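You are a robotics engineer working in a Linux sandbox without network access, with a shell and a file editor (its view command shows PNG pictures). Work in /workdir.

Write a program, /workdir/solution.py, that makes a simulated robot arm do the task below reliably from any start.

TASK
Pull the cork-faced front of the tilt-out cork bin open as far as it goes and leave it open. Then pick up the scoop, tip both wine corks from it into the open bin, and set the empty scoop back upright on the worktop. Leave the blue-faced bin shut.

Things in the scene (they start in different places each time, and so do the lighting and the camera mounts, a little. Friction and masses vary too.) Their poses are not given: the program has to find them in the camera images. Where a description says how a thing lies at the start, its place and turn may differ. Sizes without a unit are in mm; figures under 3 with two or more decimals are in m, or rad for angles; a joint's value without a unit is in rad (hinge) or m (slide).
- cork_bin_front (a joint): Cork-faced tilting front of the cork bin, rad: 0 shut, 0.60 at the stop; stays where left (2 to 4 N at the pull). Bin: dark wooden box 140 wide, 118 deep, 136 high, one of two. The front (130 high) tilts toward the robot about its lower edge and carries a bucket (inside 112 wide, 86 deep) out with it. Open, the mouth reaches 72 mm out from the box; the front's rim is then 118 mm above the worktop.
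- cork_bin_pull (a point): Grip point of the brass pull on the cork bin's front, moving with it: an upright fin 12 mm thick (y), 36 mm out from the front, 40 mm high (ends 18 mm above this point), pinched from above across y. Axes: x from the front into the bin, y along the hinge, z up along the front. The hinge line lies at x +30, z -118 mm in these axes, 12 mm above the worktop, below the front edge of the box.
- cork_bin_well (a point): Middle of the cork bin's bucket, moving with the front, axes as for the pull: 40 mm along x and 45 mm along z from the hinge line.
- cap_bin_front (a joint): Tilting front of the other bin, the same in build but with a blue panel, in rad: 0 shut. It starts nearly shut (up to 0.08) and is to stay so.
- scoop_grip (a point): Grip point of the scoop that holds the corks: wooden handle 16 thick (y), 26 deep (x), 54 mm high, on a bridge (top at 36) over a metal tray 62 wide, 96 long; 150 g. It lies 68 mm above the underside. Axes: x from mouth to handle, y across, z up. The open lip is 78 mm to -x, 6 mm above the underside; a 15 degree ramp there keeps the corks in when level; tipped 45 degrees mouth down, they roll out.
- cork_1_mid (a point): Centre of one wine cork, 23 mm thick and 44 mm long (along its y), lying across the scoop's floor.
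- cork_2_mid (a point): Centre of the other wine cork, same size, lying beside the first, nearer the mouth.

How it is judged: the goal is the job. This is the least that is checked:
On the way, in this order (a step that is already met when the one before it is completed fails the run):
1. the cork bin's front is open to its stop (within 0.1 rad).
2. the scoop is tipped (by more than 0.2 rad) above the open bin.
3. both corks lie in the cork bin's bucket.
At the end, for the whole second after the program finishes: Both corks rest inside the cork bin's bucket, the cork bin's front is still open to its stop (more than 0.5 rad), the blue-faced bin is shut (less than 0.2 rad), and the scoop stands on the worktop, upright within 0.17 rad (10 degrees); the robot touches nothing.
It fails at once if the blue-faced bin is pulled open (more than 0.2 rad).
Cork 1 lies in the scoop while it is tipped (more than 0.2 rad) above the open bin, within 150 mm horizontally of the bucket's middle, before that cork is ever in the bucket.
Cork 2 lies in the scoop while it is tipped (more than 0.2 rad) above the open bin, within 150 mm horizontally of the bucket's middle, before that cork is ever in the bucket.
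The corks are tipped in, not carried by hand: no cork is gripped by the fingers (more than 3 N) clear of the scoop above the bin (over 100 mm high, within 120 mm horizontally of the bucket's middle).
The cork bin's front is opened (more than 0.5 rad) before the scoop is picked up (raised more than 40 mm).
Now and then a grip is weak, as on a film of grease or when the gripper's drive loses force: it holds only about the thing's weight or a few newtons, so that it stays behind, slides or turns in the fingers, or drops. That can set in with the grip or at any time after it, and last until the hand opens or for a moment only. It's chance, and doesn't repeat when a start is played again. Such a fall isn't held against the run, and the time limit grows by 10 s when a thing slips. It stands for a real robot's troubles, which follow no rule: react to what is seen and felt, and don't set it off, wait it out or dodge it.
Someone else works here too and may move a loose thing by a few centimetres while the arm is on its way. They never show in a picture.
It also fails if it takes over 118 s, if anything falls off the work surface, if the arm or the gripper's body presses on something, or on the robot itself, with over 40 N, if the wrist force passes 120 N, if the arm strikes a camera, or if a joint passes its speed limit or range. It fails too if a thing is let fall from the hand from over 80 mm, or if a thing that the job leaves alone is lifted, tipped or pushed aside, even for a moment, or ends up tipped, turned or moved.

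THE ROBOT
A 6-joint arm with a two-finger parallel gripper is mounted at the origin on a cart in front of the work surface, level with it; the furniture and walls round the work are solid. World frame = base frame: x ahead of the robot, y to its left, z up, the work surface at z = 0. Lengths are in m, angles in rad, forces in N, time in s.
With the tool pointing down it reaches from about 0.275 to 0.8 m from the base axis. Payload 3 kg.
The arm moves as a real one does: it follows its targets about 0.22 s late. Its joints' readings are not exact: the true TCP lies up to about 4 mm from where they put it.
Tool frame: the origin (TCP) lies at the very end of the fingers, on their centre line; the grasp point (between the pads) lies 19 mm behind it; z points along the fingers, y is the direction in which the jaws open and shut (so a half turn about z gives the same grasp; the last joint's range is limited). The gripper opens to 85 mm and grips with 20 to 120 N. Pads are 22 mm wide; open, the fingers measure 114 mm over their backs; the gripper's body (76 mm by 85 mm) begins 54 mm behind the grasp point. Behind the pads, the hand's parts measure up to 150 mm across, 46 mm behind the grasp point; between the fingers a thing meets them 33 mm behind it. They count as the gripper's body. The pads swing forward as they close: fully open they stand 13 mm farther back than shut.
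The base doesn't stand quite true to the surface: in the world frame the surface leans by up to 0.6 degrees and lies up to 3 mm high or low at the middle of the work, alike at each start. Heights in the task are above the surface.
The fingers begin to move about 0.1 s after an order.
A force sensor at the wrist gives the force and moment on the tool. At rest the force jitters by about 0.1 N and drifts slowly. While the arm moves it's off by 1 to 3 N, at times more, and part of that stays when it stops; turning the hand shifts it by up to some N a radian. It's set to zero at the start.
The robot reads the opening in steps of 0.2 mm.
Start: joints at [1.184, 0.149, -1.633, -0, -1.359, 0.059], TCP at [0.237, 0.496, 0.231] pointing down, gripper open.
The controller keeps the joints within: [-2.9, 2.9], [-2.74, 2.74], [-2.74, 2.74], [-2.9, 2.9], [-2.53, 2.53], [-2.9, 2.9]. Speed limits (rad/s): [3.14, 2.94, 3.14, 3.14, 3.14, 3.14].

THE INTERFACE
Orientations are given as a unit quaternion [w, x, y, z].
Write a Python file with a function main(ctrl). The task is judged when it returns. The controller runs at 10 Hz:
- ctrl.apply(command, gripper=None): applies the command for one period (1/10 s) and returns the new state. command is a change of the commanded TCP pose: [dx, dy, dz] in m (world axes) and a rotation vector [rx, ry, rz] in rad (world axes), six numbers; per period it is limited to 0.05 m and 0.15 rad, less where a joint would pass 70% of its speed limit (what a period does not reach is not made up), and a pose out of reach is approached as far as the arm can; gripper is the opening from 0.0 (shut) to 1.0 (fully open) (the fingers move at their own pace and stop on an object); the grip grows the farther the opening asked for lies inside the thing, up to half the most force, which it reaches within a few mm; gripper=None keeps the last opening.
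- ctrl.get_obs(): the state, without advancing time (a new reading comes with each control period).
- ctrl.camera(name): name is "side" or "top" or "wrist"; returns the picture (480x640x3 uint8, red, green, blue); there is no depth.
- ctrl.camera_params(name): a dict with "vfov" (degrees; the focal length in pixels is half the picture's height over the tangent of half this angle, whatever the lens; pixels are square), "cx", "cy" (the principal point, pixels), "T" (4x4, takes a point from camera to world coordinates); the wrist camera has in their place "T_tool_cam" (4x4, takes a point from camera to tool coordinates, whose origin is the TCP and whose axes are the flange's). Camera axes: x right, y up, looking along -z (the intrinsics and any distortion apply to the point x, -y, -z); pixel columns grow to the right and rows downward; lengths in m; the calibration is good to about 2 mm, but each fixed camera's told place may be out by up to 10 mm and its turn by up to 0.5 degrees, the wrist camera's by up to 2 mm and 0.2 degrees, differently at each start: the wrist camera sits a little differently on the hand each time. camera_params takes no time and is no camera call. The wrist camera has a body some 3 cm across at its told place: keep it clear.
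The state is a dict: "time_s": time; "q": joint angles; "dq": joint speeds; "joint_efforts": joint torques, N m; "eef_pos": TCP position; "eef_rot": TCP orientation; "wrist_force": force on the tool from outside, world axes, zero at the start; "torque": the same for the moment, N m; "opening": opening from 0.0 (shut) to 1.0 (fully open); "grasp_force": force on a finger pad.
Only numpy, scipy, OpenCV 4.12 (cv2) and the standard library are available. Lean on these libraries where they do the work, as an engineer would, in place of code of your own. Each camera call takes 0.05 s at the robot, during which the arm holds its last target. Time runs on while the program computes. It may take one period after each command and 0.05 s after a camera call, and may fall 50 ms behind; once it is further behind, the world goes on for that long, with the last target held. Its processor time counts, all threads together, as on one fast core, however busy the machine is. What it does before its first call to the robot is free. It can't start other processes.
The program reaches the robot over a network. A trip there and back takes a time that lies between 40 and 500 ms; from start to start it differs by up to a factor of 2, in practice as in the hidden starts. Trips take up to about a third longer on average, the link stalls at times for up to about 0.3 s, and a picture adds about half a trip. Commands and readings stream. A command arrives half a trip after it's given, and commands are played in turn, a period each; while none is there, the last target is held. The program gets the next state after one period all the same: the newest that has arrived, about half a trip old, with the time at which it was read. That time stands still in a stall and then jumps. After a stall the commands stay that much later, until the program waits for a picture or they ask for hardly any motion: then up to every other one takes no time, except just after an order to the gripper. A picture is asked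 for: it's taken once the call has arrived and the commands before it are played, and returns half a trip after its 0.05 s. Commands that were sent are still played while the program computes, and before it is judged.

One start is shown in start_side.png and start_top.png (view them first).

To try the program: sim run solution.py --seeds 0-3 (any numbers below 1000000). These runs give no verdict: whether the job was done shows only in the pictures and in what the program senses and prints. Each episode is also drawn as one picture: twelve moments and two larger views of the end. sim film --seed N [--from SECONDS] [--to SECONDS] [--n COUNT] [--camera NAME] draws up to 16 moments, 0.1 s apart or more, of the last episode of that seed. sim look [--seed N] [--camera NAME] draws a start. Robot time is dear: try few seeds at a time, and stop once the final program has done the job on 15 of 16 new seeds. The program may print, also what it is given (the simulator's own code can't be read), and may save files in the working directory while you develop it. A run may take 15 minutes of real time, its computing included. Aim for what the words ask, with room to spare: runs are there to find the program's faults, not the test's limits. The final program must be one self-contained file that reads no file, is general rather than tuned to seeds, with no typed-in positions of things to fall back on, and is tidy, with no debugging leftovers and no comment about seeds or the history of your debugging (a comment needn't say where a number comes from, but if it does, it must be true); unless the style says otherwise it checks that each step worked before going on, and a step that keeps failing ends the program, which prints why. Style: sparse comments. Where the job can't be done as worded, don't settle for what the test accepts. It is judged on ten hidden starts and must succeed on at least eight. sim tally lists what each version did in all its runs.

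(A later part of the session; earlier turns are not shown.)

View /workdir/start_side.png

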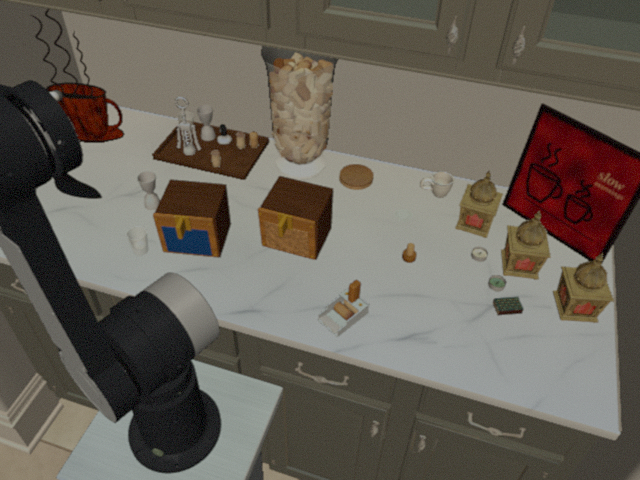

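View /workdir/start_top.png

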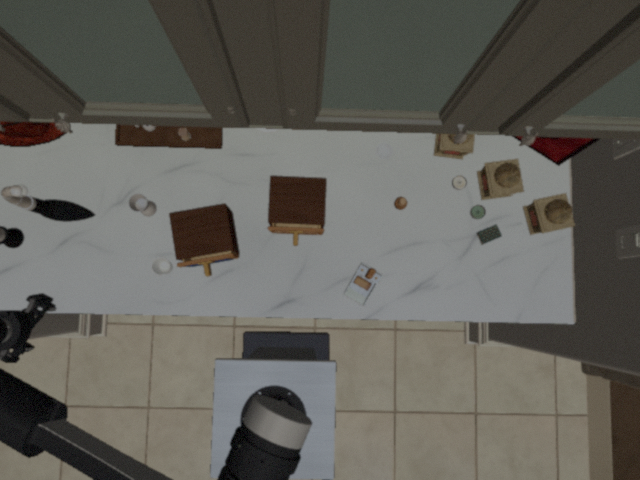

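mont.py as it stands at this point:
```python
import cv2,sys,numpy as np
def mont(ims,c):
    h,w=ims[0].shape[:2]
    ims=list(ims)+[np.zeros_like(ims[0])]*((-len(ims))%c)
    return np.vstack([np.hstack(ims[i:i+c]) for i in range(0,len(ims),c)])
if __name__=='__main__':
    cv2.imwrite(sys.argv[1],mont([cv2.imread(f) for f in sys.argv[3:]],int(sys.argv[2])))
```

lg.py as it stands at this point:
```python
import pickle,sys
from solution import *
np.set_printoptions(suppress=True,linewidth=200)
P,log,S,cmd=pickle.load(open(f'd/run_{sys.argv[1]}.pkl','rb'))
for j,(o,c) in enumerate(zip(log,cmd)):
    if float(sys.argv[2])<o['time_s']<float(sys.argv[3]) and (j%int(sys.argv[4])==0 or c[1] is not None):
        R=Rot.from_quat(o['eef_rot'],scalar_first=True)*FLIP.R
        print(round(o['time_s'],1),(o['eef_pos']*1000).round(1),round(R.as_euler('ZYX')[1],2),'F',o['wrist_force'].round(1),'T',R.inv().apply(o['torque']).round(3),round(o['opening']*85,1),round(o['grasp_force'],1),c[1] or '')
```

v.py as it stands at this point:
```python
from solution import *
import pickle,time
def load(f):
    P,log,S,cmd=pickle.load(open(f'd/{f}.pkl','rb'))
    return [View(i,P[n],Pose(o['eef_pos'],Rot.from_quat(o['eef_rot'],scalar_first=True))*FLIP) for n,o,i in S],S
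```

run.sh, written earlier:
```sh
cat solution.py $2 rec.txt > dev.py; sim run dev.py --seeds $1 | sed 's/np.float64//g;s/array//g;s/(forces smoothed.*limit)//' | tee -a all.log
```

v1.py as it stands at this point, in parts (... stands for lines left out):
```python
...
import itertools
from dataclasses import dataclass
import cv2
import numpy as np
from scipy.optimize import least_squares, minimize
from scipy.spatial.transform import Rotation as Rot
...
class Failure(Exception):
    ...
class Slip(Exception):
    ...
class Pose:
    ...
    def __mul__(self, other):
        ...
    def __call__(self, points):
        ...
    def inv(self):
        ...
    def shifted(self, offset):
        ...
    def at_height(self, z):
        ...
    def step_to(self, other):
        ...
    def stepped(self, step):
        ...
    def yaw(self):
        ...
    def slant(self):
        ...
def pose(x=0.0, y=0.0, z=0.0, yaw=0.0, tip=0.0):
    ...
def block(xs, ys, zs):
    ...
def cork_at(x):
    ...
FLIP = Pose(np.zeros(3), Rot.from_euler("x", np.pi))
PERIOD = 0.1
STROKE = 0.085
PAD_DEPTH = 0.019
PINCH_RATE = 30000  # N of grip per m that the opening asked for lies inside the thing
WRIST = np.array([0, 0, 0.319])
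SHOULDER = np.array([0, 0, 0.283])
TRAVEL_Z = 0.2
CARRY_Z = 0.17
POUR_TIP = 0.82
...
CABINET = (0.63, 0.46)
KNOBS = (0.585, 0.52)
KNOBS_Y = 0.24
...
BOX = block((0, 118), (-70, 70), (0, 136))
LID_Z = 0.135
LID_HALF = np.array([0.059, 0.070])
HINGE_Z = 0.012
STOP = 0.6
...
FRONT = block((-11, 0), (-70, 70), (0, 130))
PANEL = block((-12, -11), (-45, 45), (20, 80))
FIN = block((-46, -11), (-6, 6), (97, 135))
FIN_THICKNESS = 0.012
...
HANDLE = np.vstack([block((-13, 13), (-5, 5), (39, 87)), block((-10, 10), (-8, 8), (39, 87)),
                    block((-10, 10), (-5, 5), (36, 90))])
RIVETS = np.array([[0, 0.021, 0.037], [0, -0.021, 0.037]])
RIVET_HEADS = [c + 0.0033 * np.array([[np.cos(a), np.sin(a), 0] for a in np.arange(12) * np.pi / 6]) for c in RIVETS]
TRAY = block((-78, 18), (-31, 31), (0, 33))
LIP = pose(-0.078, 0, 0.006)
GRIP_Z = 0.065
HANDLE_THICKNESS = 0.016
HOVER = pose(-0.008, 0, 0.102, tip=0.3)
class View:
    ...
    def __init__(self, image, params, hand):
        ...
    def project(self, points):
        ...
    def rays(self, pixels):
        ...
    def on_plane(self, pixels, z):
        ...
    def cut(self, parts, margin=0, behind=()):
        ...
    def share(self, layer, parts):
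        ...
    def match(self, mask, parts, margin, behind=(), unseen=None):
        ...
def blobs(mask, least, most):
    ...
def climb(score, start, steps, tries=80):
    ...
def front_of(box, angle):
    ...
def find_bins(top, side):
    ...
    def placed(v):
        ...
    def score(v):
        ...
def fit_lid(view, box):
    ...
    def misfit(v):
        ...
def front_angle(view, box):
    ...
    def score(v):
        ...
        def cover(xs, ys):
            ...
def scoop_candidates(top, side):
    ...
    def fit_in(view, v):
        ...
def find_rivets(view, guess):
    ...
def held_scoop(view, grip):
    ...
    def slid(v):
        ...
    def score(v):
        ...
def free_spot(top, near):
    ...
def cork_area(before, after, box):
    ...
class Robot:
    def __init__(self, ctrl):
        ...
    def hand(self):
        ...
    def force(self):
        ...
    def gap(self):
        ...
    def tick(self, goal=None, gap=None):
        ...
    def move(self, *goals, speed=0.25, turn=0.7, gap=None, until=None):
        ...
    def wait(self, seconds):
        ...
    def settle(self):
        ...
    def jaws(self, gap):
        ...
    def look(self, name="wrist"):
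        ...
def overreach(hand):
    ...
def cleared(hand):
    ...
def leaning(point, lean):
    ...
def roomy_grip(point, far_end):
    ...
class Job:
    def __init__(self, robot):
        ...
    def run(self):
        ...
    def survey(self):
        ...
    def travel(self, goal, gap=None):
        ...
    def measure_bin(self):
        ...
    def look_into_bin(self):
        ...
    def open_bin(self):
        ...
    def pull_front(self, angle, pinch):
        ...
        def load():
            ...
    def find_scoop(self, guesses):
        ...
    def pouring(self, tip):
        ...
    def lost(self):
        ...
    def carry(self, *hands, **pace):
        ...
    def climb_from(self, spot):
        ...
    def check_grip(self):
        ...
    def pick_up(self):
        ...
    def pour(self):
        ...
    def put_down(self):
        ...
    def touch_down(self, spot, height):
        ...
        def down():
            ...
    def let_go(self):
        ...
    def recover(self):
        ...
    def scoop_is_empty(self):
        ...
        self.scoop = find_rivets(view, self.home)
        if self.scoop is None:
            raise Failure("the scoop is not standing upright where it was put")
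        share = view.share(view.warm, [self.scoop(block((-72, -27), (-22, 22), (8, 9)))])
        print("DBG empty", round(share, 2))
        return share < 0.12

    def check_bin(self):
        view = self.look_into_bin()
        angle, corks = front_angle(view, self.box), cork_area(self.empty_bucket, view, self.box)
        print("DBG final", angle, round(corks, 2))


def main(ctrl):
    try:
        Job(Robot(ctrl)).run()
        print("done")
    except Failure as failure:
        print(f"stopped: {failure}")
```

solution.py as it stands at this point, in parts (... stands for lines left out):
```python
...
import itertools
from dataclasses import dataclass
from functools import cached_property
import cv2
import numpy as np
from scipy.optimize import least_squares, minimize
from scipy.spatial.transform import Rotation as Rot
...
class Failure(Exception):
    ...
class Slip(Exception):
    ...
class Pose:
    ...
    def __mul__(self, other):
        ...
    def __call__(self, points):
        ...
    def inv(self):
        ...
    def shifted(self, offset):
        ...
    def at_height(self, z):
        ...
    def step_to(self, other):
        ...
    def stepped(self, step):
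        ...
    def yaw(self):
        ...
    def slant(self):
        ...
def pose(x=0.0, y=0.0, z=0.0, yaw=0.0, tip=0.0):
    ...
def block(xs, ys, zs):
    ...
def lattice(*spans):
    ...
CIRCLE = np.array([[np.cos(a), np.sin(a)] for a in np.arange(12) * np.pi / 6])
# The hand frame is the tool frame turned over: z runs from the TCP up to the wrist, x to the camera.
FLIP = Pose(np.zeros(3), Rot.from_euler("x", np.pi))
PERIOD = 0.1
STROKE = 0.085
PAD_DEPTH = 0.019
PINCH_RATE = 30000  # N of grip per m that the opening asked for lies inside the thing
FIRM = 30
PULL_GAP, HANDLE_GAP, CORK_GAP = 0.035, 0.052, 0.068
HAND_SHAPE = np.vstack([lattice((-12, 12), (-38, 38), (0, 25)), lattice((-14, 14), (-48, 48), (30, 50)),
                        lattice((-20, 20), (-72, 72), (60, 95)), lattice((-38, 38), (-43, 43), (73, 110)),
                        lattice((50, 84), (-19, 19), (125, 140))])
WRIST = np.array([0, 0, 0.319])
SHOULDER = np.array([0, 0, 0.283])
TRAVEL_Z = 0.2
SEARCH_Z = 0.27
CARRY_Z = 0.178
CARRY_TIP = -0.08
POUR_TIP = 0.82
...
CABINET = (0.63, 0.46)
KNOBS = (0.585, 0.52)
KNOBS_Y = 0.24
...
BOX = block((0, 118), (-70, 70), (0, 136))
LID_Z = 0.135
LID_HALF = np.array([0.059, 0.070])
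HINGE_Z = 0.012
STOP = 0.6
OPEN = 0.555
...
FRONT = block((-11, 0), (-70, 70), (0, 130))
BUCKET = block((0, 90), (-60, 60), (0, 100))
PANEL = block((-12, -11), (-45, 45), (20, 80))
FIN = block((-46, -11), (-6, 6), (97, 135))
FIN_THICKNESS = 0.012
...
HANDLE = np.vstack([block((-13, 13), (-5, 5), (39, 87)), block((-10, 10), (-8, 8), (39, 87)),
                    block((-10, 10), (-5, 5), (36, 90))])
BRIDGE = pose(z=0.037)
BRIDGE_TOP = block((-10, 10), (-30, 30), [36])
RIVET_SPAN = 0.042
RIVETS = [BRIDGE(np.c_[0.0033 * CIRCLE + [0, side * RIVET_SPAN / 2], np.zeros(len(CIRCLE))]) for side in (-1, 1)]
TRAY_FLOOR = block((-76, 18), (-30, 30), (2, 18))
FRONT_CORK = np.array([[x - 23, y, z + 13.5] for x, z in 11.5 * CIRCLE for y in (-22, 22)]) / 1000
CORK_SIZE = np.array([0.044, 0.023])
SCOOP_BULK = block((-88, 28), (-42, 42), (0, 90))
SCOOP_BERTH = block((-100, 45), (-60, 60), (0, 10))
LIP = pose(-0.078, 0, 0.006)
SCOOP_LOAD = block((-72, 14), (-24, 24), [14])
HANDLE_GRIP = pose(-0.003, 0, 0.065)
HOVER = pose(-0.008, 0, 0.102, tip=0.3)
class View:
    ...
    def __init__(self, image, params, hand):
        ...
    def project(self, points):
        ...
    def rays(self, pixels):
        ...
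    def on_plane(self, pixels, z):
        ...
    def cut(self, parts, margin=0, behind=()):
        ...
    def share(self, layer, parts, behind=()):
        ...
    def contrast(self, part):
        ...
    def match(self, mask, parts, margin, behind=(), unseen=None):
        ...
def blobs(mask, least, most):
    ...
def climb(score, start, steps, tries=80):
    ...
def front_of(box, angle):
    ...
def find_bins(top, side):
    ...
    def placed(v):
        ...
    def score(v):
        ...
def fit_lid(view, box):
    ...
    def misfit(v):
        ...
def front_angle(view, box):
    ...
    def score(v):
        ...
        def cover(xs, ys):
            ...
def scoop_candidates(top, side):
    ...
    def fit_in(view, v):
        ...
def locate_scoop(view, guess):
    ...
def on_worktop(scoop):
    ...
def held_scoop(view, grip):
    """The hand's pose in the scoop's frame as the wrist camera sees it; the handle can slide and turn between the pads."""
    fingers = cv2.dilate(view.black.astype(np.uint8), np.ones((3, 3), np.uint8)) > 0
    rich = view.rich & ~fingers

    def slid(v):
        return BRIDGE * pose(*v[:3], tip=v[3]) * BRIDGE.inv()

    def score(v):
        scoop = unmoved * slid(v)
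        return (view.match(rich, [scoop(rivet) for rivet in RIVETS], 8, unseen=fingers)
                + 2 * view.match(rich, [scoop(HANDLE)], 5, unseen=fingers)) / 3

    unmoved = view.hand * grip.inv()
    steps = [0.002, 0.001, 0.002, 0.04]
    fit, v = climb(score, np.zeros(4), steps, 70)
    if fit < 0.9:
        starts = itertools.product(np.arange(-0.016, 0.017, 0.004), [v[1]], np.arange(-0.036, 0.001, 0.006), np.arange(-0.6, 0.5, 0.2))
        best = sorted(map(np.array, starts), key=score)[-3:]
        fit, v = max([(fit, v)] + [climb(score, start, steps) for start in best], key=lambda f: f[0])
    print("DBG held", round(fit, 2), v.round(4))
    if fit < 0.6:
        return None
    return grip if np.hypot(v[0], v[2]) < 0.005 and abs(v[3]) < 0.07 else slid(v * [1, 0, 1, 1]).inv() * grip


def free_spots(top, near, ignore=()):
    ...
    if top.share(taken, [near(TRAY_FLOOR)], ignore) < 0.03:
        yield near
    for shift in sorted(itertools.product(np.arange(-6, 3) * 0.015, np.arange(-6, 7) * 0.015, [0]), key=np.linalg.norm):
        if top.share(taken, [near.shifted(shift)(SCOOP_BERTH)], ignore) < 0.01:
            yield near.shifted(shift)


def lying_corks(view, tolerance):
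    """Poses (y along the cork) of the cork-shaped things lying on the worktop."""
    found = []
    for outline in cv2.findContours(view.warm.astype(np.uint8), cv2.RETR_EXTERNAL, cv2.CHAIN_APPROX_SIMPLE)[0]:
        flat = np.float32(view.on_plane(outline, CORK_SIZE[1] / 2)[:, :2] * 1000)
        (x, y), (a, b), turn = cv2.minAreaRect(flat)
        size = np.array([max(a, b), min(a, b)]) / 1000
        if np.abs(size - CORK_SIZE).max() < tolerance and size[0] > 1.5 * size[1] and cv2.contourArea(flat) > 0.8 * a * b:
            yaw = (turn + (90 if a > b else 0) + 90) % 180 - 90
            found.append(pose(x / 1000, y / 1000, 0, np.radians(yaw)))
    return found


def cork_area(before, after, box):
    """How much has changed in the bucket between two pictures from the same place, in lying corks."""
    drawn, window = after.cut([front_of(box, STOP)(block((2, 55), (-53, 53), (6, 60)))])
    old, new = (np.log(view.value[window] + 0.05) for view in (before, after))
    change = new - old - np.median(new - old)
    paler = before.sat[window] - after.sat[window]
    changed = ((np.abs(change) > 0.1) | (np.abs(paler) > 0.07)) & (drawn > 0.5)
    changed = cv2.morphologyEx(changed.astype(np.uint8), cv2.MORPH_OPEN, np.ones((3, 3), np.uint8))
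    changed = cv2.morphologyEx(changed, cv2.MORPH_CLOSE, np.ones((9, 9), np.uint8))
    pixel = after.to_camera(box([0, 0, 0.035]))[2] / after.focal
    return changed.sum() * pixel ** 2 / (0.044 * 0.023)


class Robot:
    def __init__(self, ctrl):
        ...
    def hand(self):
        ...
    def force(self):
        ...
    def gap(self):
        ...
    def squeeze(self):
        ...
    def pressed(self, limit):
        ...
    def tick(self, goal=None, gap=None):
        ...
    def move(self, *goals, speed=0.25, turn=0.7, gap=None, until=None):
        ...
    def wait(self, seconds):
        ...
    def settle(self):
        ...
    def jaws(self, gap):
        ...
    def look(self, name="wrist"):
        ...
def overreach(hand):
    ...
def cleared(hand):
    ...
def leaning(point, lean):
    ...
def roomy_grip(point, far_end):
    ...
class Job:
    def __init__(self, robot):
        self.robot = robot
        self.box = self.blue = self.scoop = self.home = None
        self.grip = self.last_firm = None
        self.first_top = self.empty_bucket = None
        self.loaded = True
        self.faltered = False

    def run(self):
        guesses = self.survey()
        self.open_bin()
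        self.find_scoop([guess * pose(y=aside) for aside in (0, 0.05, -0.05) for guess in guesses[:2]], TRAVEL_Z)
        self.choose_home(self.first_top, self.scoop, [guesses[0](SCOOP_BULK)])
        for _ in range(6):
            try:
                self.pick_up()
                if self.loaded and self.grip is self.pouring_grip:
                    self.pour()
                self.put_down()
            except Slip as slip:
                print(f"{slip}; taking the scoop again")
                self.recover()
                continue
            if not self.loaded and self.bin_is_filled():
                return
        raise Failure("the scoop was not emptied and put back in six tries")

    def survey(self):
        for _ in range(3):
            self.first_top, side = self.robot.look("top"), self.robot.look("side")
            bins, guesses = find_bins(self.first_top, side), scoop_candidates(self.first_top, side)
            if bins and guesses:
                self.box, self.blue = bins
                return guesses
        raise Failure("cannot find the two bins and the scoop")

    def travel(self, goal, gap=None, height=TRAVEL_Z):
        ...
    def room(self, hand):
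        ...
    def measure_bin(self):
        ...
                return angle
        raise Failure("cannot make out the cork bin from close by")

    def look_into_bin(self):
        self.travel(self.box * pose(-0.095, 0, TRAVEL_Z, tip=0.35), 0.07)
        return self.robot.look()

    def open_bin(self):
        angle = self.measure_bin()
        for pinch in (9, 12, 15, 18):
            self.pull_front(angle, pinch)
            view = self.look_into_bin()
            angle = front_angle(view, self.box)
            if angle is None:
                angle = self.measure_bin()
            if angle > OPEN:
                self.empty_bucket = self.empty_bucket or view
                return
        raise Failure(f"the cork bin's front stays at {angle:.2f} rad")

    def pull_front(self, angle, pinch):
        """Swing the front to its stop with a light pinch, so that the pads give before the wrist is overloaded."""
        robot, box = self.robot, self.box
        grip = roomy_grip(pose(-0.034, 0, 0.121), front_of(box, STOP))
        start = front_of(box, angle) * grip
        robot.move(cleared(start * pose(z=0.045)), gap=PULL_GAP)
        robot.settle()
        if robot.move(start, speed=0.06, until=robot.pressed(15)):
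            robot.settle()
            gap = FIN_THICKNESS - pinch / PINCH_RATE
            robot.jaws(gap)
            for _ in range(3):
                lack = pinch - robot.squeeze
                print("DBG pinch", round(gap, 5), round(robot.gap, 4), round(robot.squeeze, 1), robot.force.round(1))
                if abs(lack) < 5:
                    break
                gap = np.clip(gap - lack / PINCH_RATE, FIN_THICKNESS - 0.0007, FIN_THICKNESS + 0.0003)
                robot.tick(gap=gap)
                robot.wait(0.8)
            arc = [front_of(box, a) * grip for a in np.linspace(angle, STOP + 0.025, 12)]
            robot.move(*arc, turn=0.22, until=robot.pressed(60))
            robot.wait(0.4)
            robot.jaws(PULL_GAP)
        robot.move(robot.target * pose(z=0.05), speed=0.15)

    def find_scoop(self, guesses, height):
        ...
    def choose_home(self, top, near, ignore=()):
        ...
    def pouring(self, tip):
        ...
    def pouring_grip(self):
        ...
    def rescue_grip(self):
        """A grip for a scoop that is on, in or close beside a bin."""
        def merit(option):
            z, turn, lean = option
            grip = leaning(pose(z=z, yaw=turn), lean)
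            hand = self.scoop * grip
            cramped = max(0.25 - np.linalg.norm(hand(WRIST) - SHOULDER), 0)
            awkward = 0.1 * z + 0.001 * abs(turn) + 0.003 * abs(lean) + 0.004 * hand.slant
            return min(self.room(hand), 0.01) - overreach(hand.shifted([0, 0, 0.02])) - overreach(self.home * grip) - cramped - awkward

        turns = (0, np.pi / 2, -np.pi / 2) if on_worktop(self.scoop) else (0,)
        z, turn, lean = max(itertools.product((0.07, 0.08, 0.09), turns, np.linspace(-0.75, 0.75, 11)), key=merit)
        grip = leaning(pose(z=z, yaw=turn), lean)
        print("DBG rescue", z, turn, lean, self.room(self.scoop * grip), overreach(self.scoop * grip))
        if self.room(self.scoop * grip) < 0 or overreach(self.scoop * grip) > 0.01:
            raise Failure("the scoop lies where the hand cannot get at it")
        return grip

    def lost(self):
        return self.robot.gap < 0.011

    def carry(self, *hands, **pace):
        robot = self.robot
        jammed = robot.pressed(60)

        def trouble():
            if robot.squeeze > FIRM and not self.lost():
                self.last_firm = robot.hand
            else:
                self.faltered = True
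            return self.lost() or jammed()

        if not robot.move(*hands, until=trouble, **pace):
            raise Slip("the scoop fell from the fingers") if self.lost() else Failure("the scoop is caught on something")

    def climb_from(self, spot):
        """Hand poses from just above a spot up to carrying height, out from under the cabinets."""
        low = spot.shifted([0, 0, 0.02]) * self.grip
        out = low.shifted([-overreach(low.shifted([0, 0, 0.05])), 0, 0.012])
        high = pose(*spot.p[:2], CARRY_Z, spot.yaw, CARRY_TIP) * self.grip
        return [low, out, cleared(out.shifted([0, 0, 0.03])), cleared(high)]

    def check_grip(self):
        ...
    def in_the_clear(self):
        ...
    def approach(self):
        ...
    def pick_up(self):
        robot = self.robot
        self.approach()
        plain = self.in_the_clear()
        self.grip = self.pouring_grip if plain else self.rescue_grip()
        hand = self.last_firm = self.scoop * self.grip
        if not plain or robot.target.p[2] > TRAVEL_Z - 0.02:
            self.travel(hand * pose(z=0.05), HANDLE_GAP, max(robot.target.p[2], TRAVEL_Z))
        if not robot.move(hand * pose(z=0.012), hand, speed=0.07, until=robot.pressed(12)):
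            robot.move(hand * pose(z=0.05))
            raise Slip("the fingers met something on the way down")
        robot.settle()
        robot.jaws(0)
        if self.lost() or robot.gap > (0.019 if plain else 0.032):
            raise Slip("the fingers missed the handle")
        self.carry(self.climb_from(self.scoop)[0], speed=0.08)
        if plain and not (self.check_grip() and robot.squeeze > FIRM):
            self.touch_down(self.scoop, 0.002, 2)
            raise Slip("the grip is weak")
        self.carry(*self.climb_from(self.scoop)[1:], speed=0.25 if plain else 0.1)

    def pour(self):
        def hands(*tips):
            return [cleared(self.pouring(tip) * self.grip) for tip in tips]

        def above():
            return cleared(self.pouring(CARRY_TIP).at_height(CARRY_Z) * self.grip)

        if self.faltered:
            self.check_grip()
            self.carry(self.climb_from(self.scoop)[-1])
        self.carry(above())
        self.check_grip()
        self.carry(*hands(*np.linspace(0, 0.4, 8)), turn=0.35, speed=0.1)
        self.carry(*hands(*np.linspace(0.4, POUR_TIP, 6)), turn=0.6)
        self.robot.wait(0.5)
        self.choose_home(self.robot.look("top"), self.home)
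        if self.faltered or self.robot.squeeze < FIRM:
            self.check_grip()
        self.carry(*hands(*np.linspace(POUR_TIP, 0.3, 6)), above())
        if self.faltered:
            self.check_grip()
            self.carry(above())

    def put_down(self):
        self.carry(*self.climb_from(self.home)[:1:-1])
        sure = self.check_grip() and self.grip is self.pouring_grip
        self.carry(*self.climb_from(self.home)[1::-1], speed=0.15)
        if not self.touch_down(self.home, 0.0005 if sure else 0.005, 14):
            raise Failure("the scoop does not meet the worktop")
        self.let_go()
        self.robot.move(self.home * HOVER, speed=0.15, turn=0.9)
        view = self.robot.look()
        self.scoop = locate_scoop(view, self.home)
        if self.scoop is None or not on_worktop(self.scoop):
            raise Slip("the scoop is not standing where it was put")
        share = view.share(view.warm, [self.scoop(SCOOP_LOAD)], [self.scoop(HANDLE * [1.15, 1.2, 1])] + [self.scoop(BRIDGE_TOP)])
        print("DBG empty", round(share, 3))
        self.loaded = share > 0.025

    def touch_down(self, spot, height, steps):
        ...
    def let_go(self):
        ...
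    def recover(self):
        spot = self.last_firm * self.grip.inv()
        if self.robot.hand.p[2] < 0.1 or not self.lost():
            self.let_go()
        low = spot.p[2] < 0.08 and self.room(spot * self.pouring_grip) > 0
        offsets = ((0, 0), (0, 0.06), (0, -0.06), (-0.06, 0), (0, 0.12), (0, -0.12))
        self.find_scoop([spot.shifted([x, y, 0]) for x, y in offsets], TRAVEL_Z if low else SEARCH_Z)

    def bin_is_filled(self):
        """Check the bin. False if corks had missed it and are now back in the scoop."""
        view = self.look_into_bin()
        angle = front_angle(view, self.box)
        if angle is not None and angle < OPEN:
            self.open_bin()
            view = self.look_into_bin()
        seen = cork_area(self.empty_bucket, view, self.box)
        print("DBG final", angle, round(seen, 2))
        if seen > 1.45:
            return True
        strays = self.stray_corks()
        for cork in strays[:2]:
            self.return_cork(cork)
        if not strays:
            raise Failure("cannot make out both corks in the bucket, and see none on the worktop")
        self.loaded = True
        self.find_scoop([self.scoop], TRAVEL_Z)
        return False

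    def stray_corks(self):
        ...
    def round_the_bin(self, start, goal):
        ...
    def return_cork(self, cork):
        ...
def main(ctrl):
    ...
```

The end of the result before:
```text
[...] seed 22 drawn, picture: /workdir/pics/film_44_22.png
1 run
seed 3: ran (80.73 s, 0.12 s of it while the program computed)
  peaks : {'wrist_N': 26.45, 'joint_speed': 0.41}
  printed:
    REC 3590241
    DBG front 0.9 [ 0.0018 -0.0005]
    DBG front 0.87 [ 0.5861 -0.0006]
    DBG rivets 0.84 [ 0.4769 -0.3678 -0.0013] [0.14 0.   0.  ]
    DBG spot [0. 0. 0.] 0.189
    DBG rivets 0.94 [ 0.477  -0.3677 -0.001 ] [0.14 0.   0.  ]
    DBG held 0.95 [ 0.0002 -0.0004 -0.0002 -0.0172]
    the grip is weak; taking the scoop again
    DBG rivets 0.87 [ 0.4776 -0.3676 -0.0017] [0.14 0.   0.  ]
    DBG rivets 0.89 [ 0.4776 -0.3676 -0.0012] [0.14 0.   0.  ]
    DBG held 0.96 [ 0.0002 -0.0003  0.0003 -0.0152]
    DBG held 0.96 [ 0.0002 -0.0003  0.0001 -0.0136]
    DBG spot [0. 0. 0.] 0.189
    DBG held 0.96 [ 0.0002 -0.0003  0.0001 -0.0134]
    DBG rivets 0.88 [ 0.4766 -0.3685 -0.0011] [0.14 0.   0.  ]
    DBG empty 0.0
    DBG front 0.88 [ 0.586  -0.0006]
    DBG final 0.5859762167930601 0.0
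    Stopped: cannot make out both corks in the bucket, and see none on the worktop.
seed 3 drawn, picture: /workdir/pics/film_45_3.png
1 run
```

```bash
cd /workdir; python3 -c "
import pickle
from mont import *
out=[]
for k,js in ((3566825,(-2,-1)),(3543750,(9,10,12,-1)),(3566877,(7,9,10,-1)),(3590241,(-3,-1))):
    S=pickle.load(open(f'd/run_{k}.pkl','rb'))[2];out+=[cv2.convertScaleAbs(S[j][2][:,:,::-1],alpha=1.2) for j in js]
cv2.imwrite('m.png',mont(out,3))"; python3 lg.py 3590241 28.5 34.5 2; for k in 3566825 3543750 3566877 3590241; do cp d/run_$k.pkl d/inj_$k.pkl; done
```

View /workdir/m.png

```text
28.7 [ 474.4 -368.1   63.4] -0.0 F [-0.  -0.4 -2. ] T [-0.007 -0.012  0.01 ] 15.2 58.5 
29.7 [ 474.1 -367.9   65.6] -0.0 F [ 0.1 -0.1 -1.9] T [ 0.004  0.001 -0.006] 15.7 21.6 
29.9 [ 474.2 -367.9   65.6] -0.0 F [ 0.3 -0.2 -1.6] T [0.016 0.016 0.001] 15.7 21.3 
30.1 [ 474.2 -367.9   65.6] -0.0 F [ 0.1 -0.1 -1.5] T [-0.007  0.02  -0.007] 15.7 21.3 
30.3 [ 474.2 -367.9   65.6] -0.0 F [ 0.1 -0.1 -1.5] T [ 0.002 -0.004 -0.007] 15.7 21.3 
30.5 [ 474.1 -367.9   65.6] -0.0 F [ 0.1 -0.2 -1.4] T [0.008 0.02  0.009] 15.7 21.3 
30.7 [ 474.7 -368.3   65.6] -0.0 F [ 0.2 -0.  -1.1] T [0.03  0.049 0.003] 15.7 21.3 
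30.9 [ 476.8 -369.7   61.2] -0.01 F [ 0.8 -0.3 -0.7] T [0.015 0.004 0.004] 15.7 20.9 
31.1 [ 475.6 -368.9   53.1] -0.0 F [ 0.6 -0.9  1.8] T [-0.026 -0.011  0.   ] 15.7 20.7 
31.3 [ 474.7 -368.3   49.1] -0.0 F [ 0.5 -0.6  2. ] T [-0.037 -0.04  -0.008] 15.7 21.2 
31.4 [ 474.5 -368.1   48.3] -0.0 F [ 0.3 -0.6  2. ] T [-0.05  -0.034 -0.002] 15.7 21.2 0.6117647058823529
31.5 [ 474.4 -368.    48.1] -0.0 F [ 0.3 -0.7  1.9] T [-0.031 -0.043  0.002] 15.7 21.2 
31.7 [ 474.2 -367.9   47.7] -0.0 F [ 0.4 -0.7  2. ] T [-0.04  -0.048 -0.003] 15.7 21.2 
31.9 [ 474.2 -367.9   47.6] -0.0 F [ 0.5 -0.9  2. ] T [-0.068 -0.067 -0.007] 15.7 21.2 
32.1 [ 473.8 -367.7   47.2] -0.0 F [ 0.  -0.2 -0.1] T [-0.001  0.003  0.007] 41.3 0.0 
32.3 [ 473.8 -367.7   47.2] -0.0 F [-0.  -0.  -0.1] T [ 0.003 -0.     0.006] 52.0 0.0 
32.5 [ 473.9 -367.7   47.2] -0.0 F [ 0.1 -0.1 -0.2] T [-0.003  0.007  0.007] 52.0 0.0 
32.7 [ 473.8 -367.7   47.2] -0.0 F [ 0.1 -0.1 -0.2] T [-0.     0.013 -0.01 ] 52.0 0.0 
32.9 [ 473.8 -367.7   47.2] -0.0 F [ 0.1 -0.2 -0.2] T [-0.005  0.011 -0.003] 52.0 0.0 
33.1 [ 473.8 -367.7   47.2] -0.0 F [ 0.2 -0.1 -0.1] T [ 0.002  0.007 -0.004] 52.0 0.0 1.0
33.3 [ 473.8 -367.7   47.2] -0.0 F [ 0.1 -0.1 -0. ] T [-0.006 -0.    -0.005] 52.0 0.0 
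33.5 [ 470.9 -365.6   52.5] 0.01 F [-0.5 -0.7  0. ] T [0.005 0.008 0.014] 52.0 0.0 
33.7 [ 472.6 -366.8   64.4] 0.0 F [ 1.   0.4 -0.9] T [-0.005 -0.008  0.003] 59.1 0.0 
33.9 [ 471.8 -366.2   89. ] 0.0 F [-0.3  0.3 -1.3] T [ 0.003  0.015 -0.005] 84.7 0.0 
34.1 [ 469.1 -364.5  142.1] 0.0 F [ 1.5 -0.6 -0.9] T [ 0.035 -0.063  0.007] 85.0 0.0 
34.3 [ 460.8 -368.   187.2] -0.08 F [ 1.5 -0.9  0.8] T [ 0.018  0.038 -0.002] 85.0 0.0 
34.5 [ 450.4 -369.1  197.9] -0.18 F [-0.4 -0.1 -0. ] T [ 0.001  0.139 -0.004] 85.0 0.0
```

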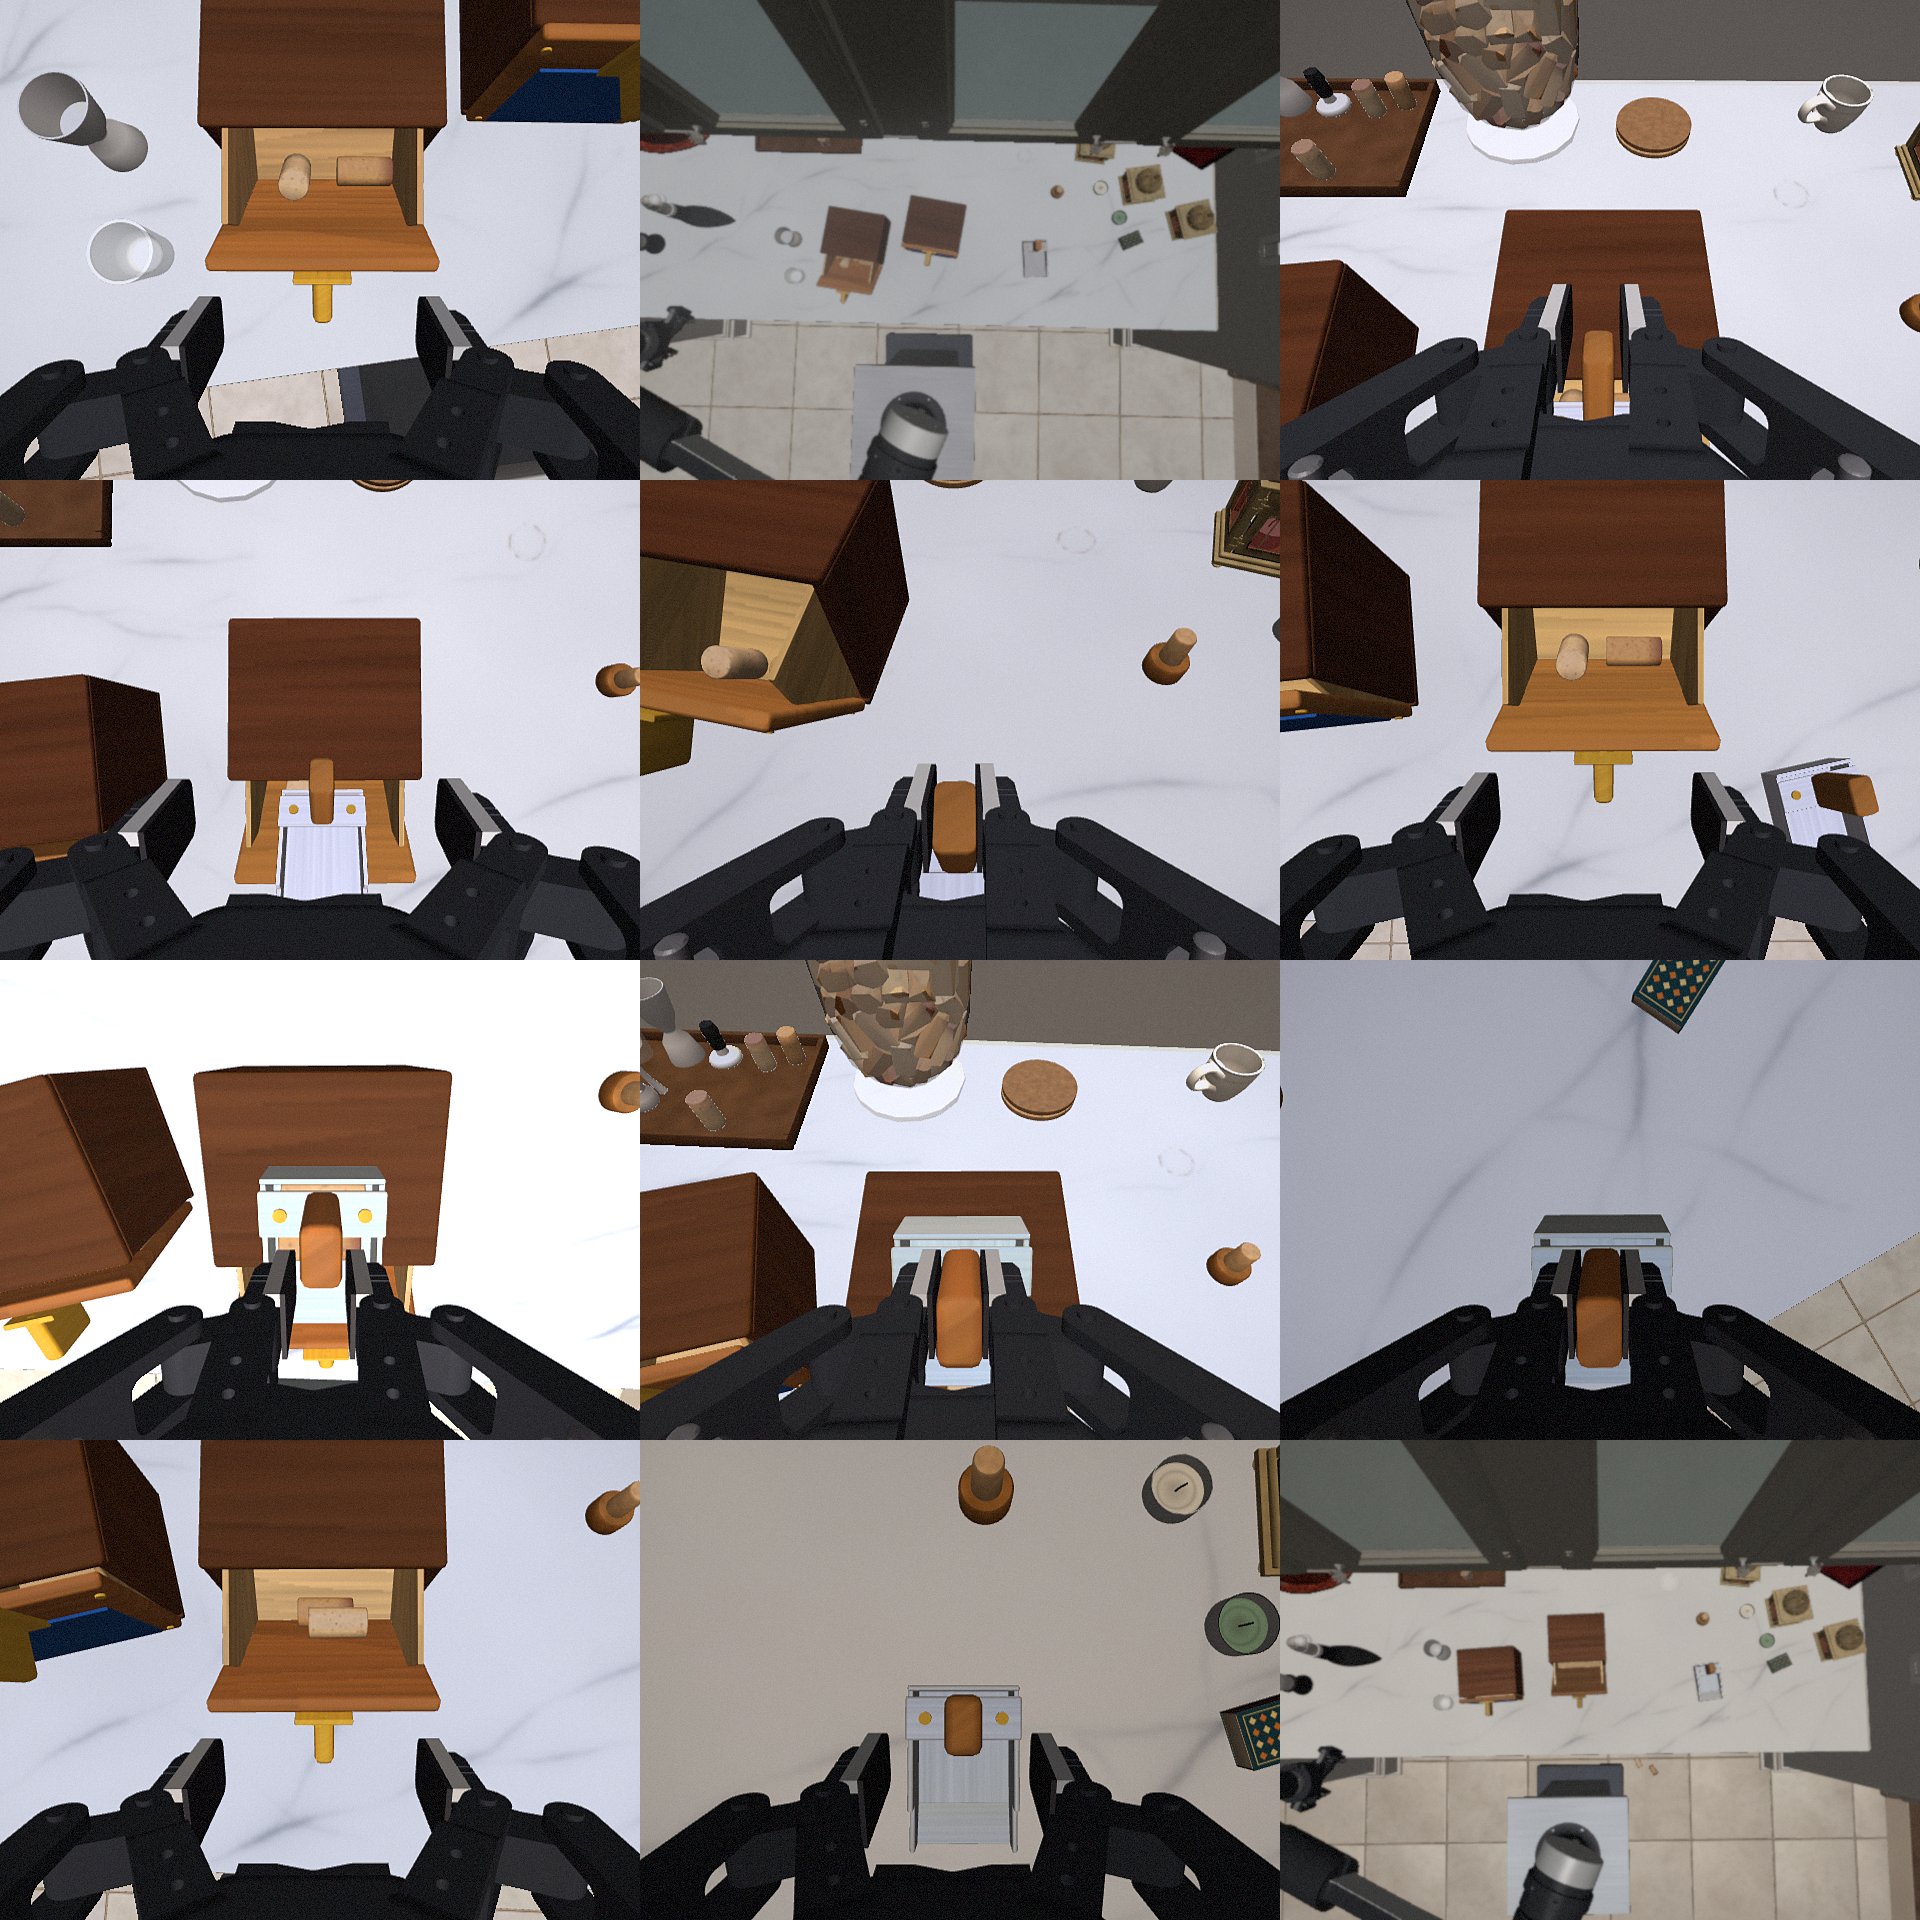

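```bash
cd /workdir; python3 - <<'E'
s=open('solution.py').read()
def cutout(a,b,new=''):
    global s
    i=s.index(a);j=s.index(b,i);s=s[:i]+new+s[j:]
def rep(a,b):
    global s
    assert a in s,a
    s=s.replace(a,b)
cutout("def lying_corks","def cork_area")
cutout("    def bin_is_filled","def main",'''    def check_bin(self):
        view = self.look_into_bin()
        angle = front_angle(view, self.box)
        if angle is None or angle < OPEN:
            view = self.open_bin()
        seen = cork_area(self.empty_bucket, view, self.box)
        print("DBG final", angle, round(seen, 2))
        if seen < 1.3:
            raise Failure("the scoop is empty, but fewer than two corks show in the bucket")


''')
cutout("    def open_bin","    def pull_front",'''    def open_bin(self):
        """Returns the view into the open bucket."""
        angle = self.measure_bin()
        for pinch in (9, 12, 15, 18):
            if angle < OPEN:
                self.pull_front(angle, pinch)
            view = self.look_into_bin()
            angle = front_angle(view, self.box)
            if angle is None:
                angle = self.measure_bin()
            if angle >= OPEN:
                return view
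        raise Failure(f"the cork bin's front stays at {angle:.2f} rad")

''')
rep("        self.open_bin()\n        self.find_scoop","        self.empty_bucket = self.open_bin()\n        self.find_scoop")
rep("if not self.loaded and self.bin_is_filled():\n                return\n","if not self.loaded:\n                return self.check_bin()\n")
rep("self.first_top = self.empty_bucket","self.empty_bucket");rep("guesses = self.survey()","top, guesses = self.survey()");rep("self.first_top","top");rep("return guesses\n","return top, guesses\n")
rep("PULL_GAP, HANDLE_GAP, CORK_GAP = 0.035, 0.052, 0.068","PULL_GAP = 0.035\nHANDLE_GAP = 0.052")
rep("CORK_SIZE = np.array([0.044, 0.023])","CORK_AREA = 0.044 * 0.023");rep("/ (0.044 * 0.023)","/ CORK_AREA")
rep("    pixel = after","    cv2.drawContours(changed, cv2.findContours(changed, cv2.RETR_EXTERNAL, cv2.CHAIN_APPROX_SIMPLE)[0], -1, 1, -1)\n    pixel = after")
rep("(np.abs(change) > 0.1) | (np.abs(paler) > 0.07)","(np.abs(change) > 0.08) | (np.abs(paler) > 0.05)");rep("np.ones((9, 9)","np.ones((13, 13)")
cutout("    def carry(","    def climb_from",'''    def carry(self, *hands, while_firm=False, **pace):
        """Move with the scoop in the hand, feeling for a weak grip, a drop or a collision."""
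        robot = self.robot
        jammed = robot.pressed(60)

        def trouble():
            if self.lost():
                raise Slip("the scoop fell from the fingers")
            if jammed():
                raise Failure("the scoop is caught on something")
            if robot.squeeze > FIRM:
                self.last_firm = robot.hand
            else:
                self.faltered = True
            return while_firm and self.faltered

        return robot.move(*hands, until=trouble, **pace)

''')
rep('''        self.carry(*self.climb_from(self.scoop)[1:], speed=0.25 if plain else 0.1)
''','''        if not self.carry(*self.climb_from(self.scoop)[1:], speed=0.25 if plain else 0.1, while_firm=plain):
            self.lower_onto(self.scoop)
            raise Slip("the grip gave way while lifting")

    def rest_if_weak(self):
        """Over the bin a weak grip is renewed by standing the scoop on the lid, if the cabinets leave room."""
        spot = self.box * pose(0.045, 0, LID_Z)
        if self.robot.squeeze < FIRM and overreach(spot * self.grip) < 0.01:
            self.touch_down(spot, 0.003, 6)
            raise Slip("the grip gave way over the bin")
''')
rep('''        self.check_grip()
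        self.carry(*hands(*np.linspace(0, 0.4''','''        self.check_grip()
        self.rest_if_weak()
        self.carry(*hands(*np.linspace(0, 0.4''')
rep('''            self.carry(above())

''','''            self.carry(above())
            self.rest_if_weak()

''')
cutout("    def put_down","        self.let_go()",'''    def lower_onto(self, spot):
        self.carry(self.climb_from(spot)[2])
        sure = self.check_grip() and self.grip is self.pouring_grip
        low, out = self.climb_from(spot)[:2]
        self.carry(out, low, speed=0.15)
        if not self.touch_down(spot, 0.0005 if sure else 0.005, 14):
            raise Failure("the scoop does not meet the worktop")

    def put_down(self):
        self.carry(self.climb_from(self.home)[-1])
        self.lower_onto(self.home)
''')
rep('''        turns = (0, np.pi''','''        usual = self.scoop * self.pouring_grip
        if self.scoop.slant < 0.15 and self.room(usual) > 0.003 and overreach(usual) < 0.01:
            return self.pouring_grip
        turns = (0, np.pi''')
rep("[self.scoop(HANDLE * [1.15, 1.2, 1])] + [self.scoop(BRIDGE_TOP)]","[self.scoop(HANDLE * [1.15, 1.2, 1]), self.scoop(BRIDGE_TOP)]")
rep("np.arange(-0.036, 0.001","np.arange(-0.042, 0.001")
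open('solution.py','w').write(s)
E
cat > t4.py <<'E'
from v import *
import glob,io,contextlib
r=[]
for f in glob.glob('d/run_*'):
    V,S=load(f[2:-4])
    with contextlib.redirect_stdout(io.StringIO()): B=find_bins(V[0],V[1]);b=fit_lid(V[2],B[0])
    L=[v for v,x in zip(V[4:],S[4:]) if x[0]=='wrist' and np.linalg.norm(v.hand.p-V[3].hand.p)<.003]
    if L:r.append(round(float(cork_area(V[3],L[-1],b)),2))
print(sorted(r))
E
python3 t4.py
cat > weak.txt <<'E'


_pour, _sq, _jaws = Job.pour, Robot.squeeze, Robot.jaws
_w = [0]
def pour(self):
    if _w[0] == 0: _w[0] = 1
    return _pour(self)
def jaws(self, g):
    if _w[0] == 1: _w[0] = 2
    _jaws(self, g)
Job.pour, Robot.jaws = pour, jaws
Robot.squeeze = property(lambda s: 15 if _w[0] == 1 else _sq.fget(s))
E
cat > near.txt <<'E'


_pd = Job.put_down
_w = []
def put_down(self):
    if _w: return _pd(self)
    _w.append(1)
    b = min(self.box, self.blue, key=lambda b: b.p[1])
    spot = (b * pose(.04, -.113)).at_height(self.home.p[2])
    self.carry(self.climb_from(spot)[-1], spot.at_height(.075) * self.grip); self.robot.settle(); self.last_firm = self.robot.hand
    self.robot.jaws(.02); self.robot.jaws(0); self.carry(self.climb_from(spot)[-1])
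Job.put_down = put_down
E
F='-e bins -e touch -e lid -e pinch -e cands -e front'
sh run.sh 1 weak.txt | grep -v $F -e "rivets -"; sh run.sh 14 near.txt | grep -v $F -e "rivets -"
```

```text
[0.0, 1.49, 1.62, 1.98, 1.99, 2.0, 2.06, 2.19, 2.2, 2.2, 2.33, 2.45]
seed 1: ran (45.48 s, 0.15 s of it while the program computed)
  peaks : {'wrist_N': 27.54, 'joint_speed': 0.32}
  printed:
    REC 3543075
    DBG rivets 0.86 [ 4.725e-01 -2.359e-01  4.000e-04] [-0.2  0.   0. ]
    DBG spot [0. 0. 0.] 0.074
    DBG rivets 0.94 [ 0.4729 -0.2357 -0.0006] [-0.2  0.   0. ]
    DBG held 0.94 [-0.0001  0.001   0.0003 -0.0223]
    DBG held 0.94 [-0.0002  0.001   0.     -0.0154]
    the grip gave way over the bin; taking the scoop again
    Stopped: cannot find the scoop with its handle up.
seed 1 drawn, picture: /workdir/pics/film_46_1.png
1 run
seed 14: ran (53.68 s, 0.3 s of it while the program computed)
  peaks : {'wrist_N': 29.14, 'joint_speed': 0.36}
  printed:
    REC 3321531
    DBG rivets 0.83 [ 0.4414 -0.4316 -0.0012] [-0.43  0.    0.  ]
    DBG spot [0. 0. 0.] 0.179
    DBG rivets 0.93 [ 0.4415 -0.4314 -0.0019] [-0.43  0.    0.  ]
    DBG held 0.88 [ 0.0006 -0.0008 -0.0002 -0.0147]
    DBG held 0.94 [ 0.0006 -0.0008 -0.0003 -0.0111]
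    DBG spot [0. 0. 0.] 0.179
    the scoop fell from the fingers; taking the scoop again
    Stopped: cannot find the scoop with its handle up.
seed 14 drawn, picture: /workdir/pics/film_47_14.png
1 run
```

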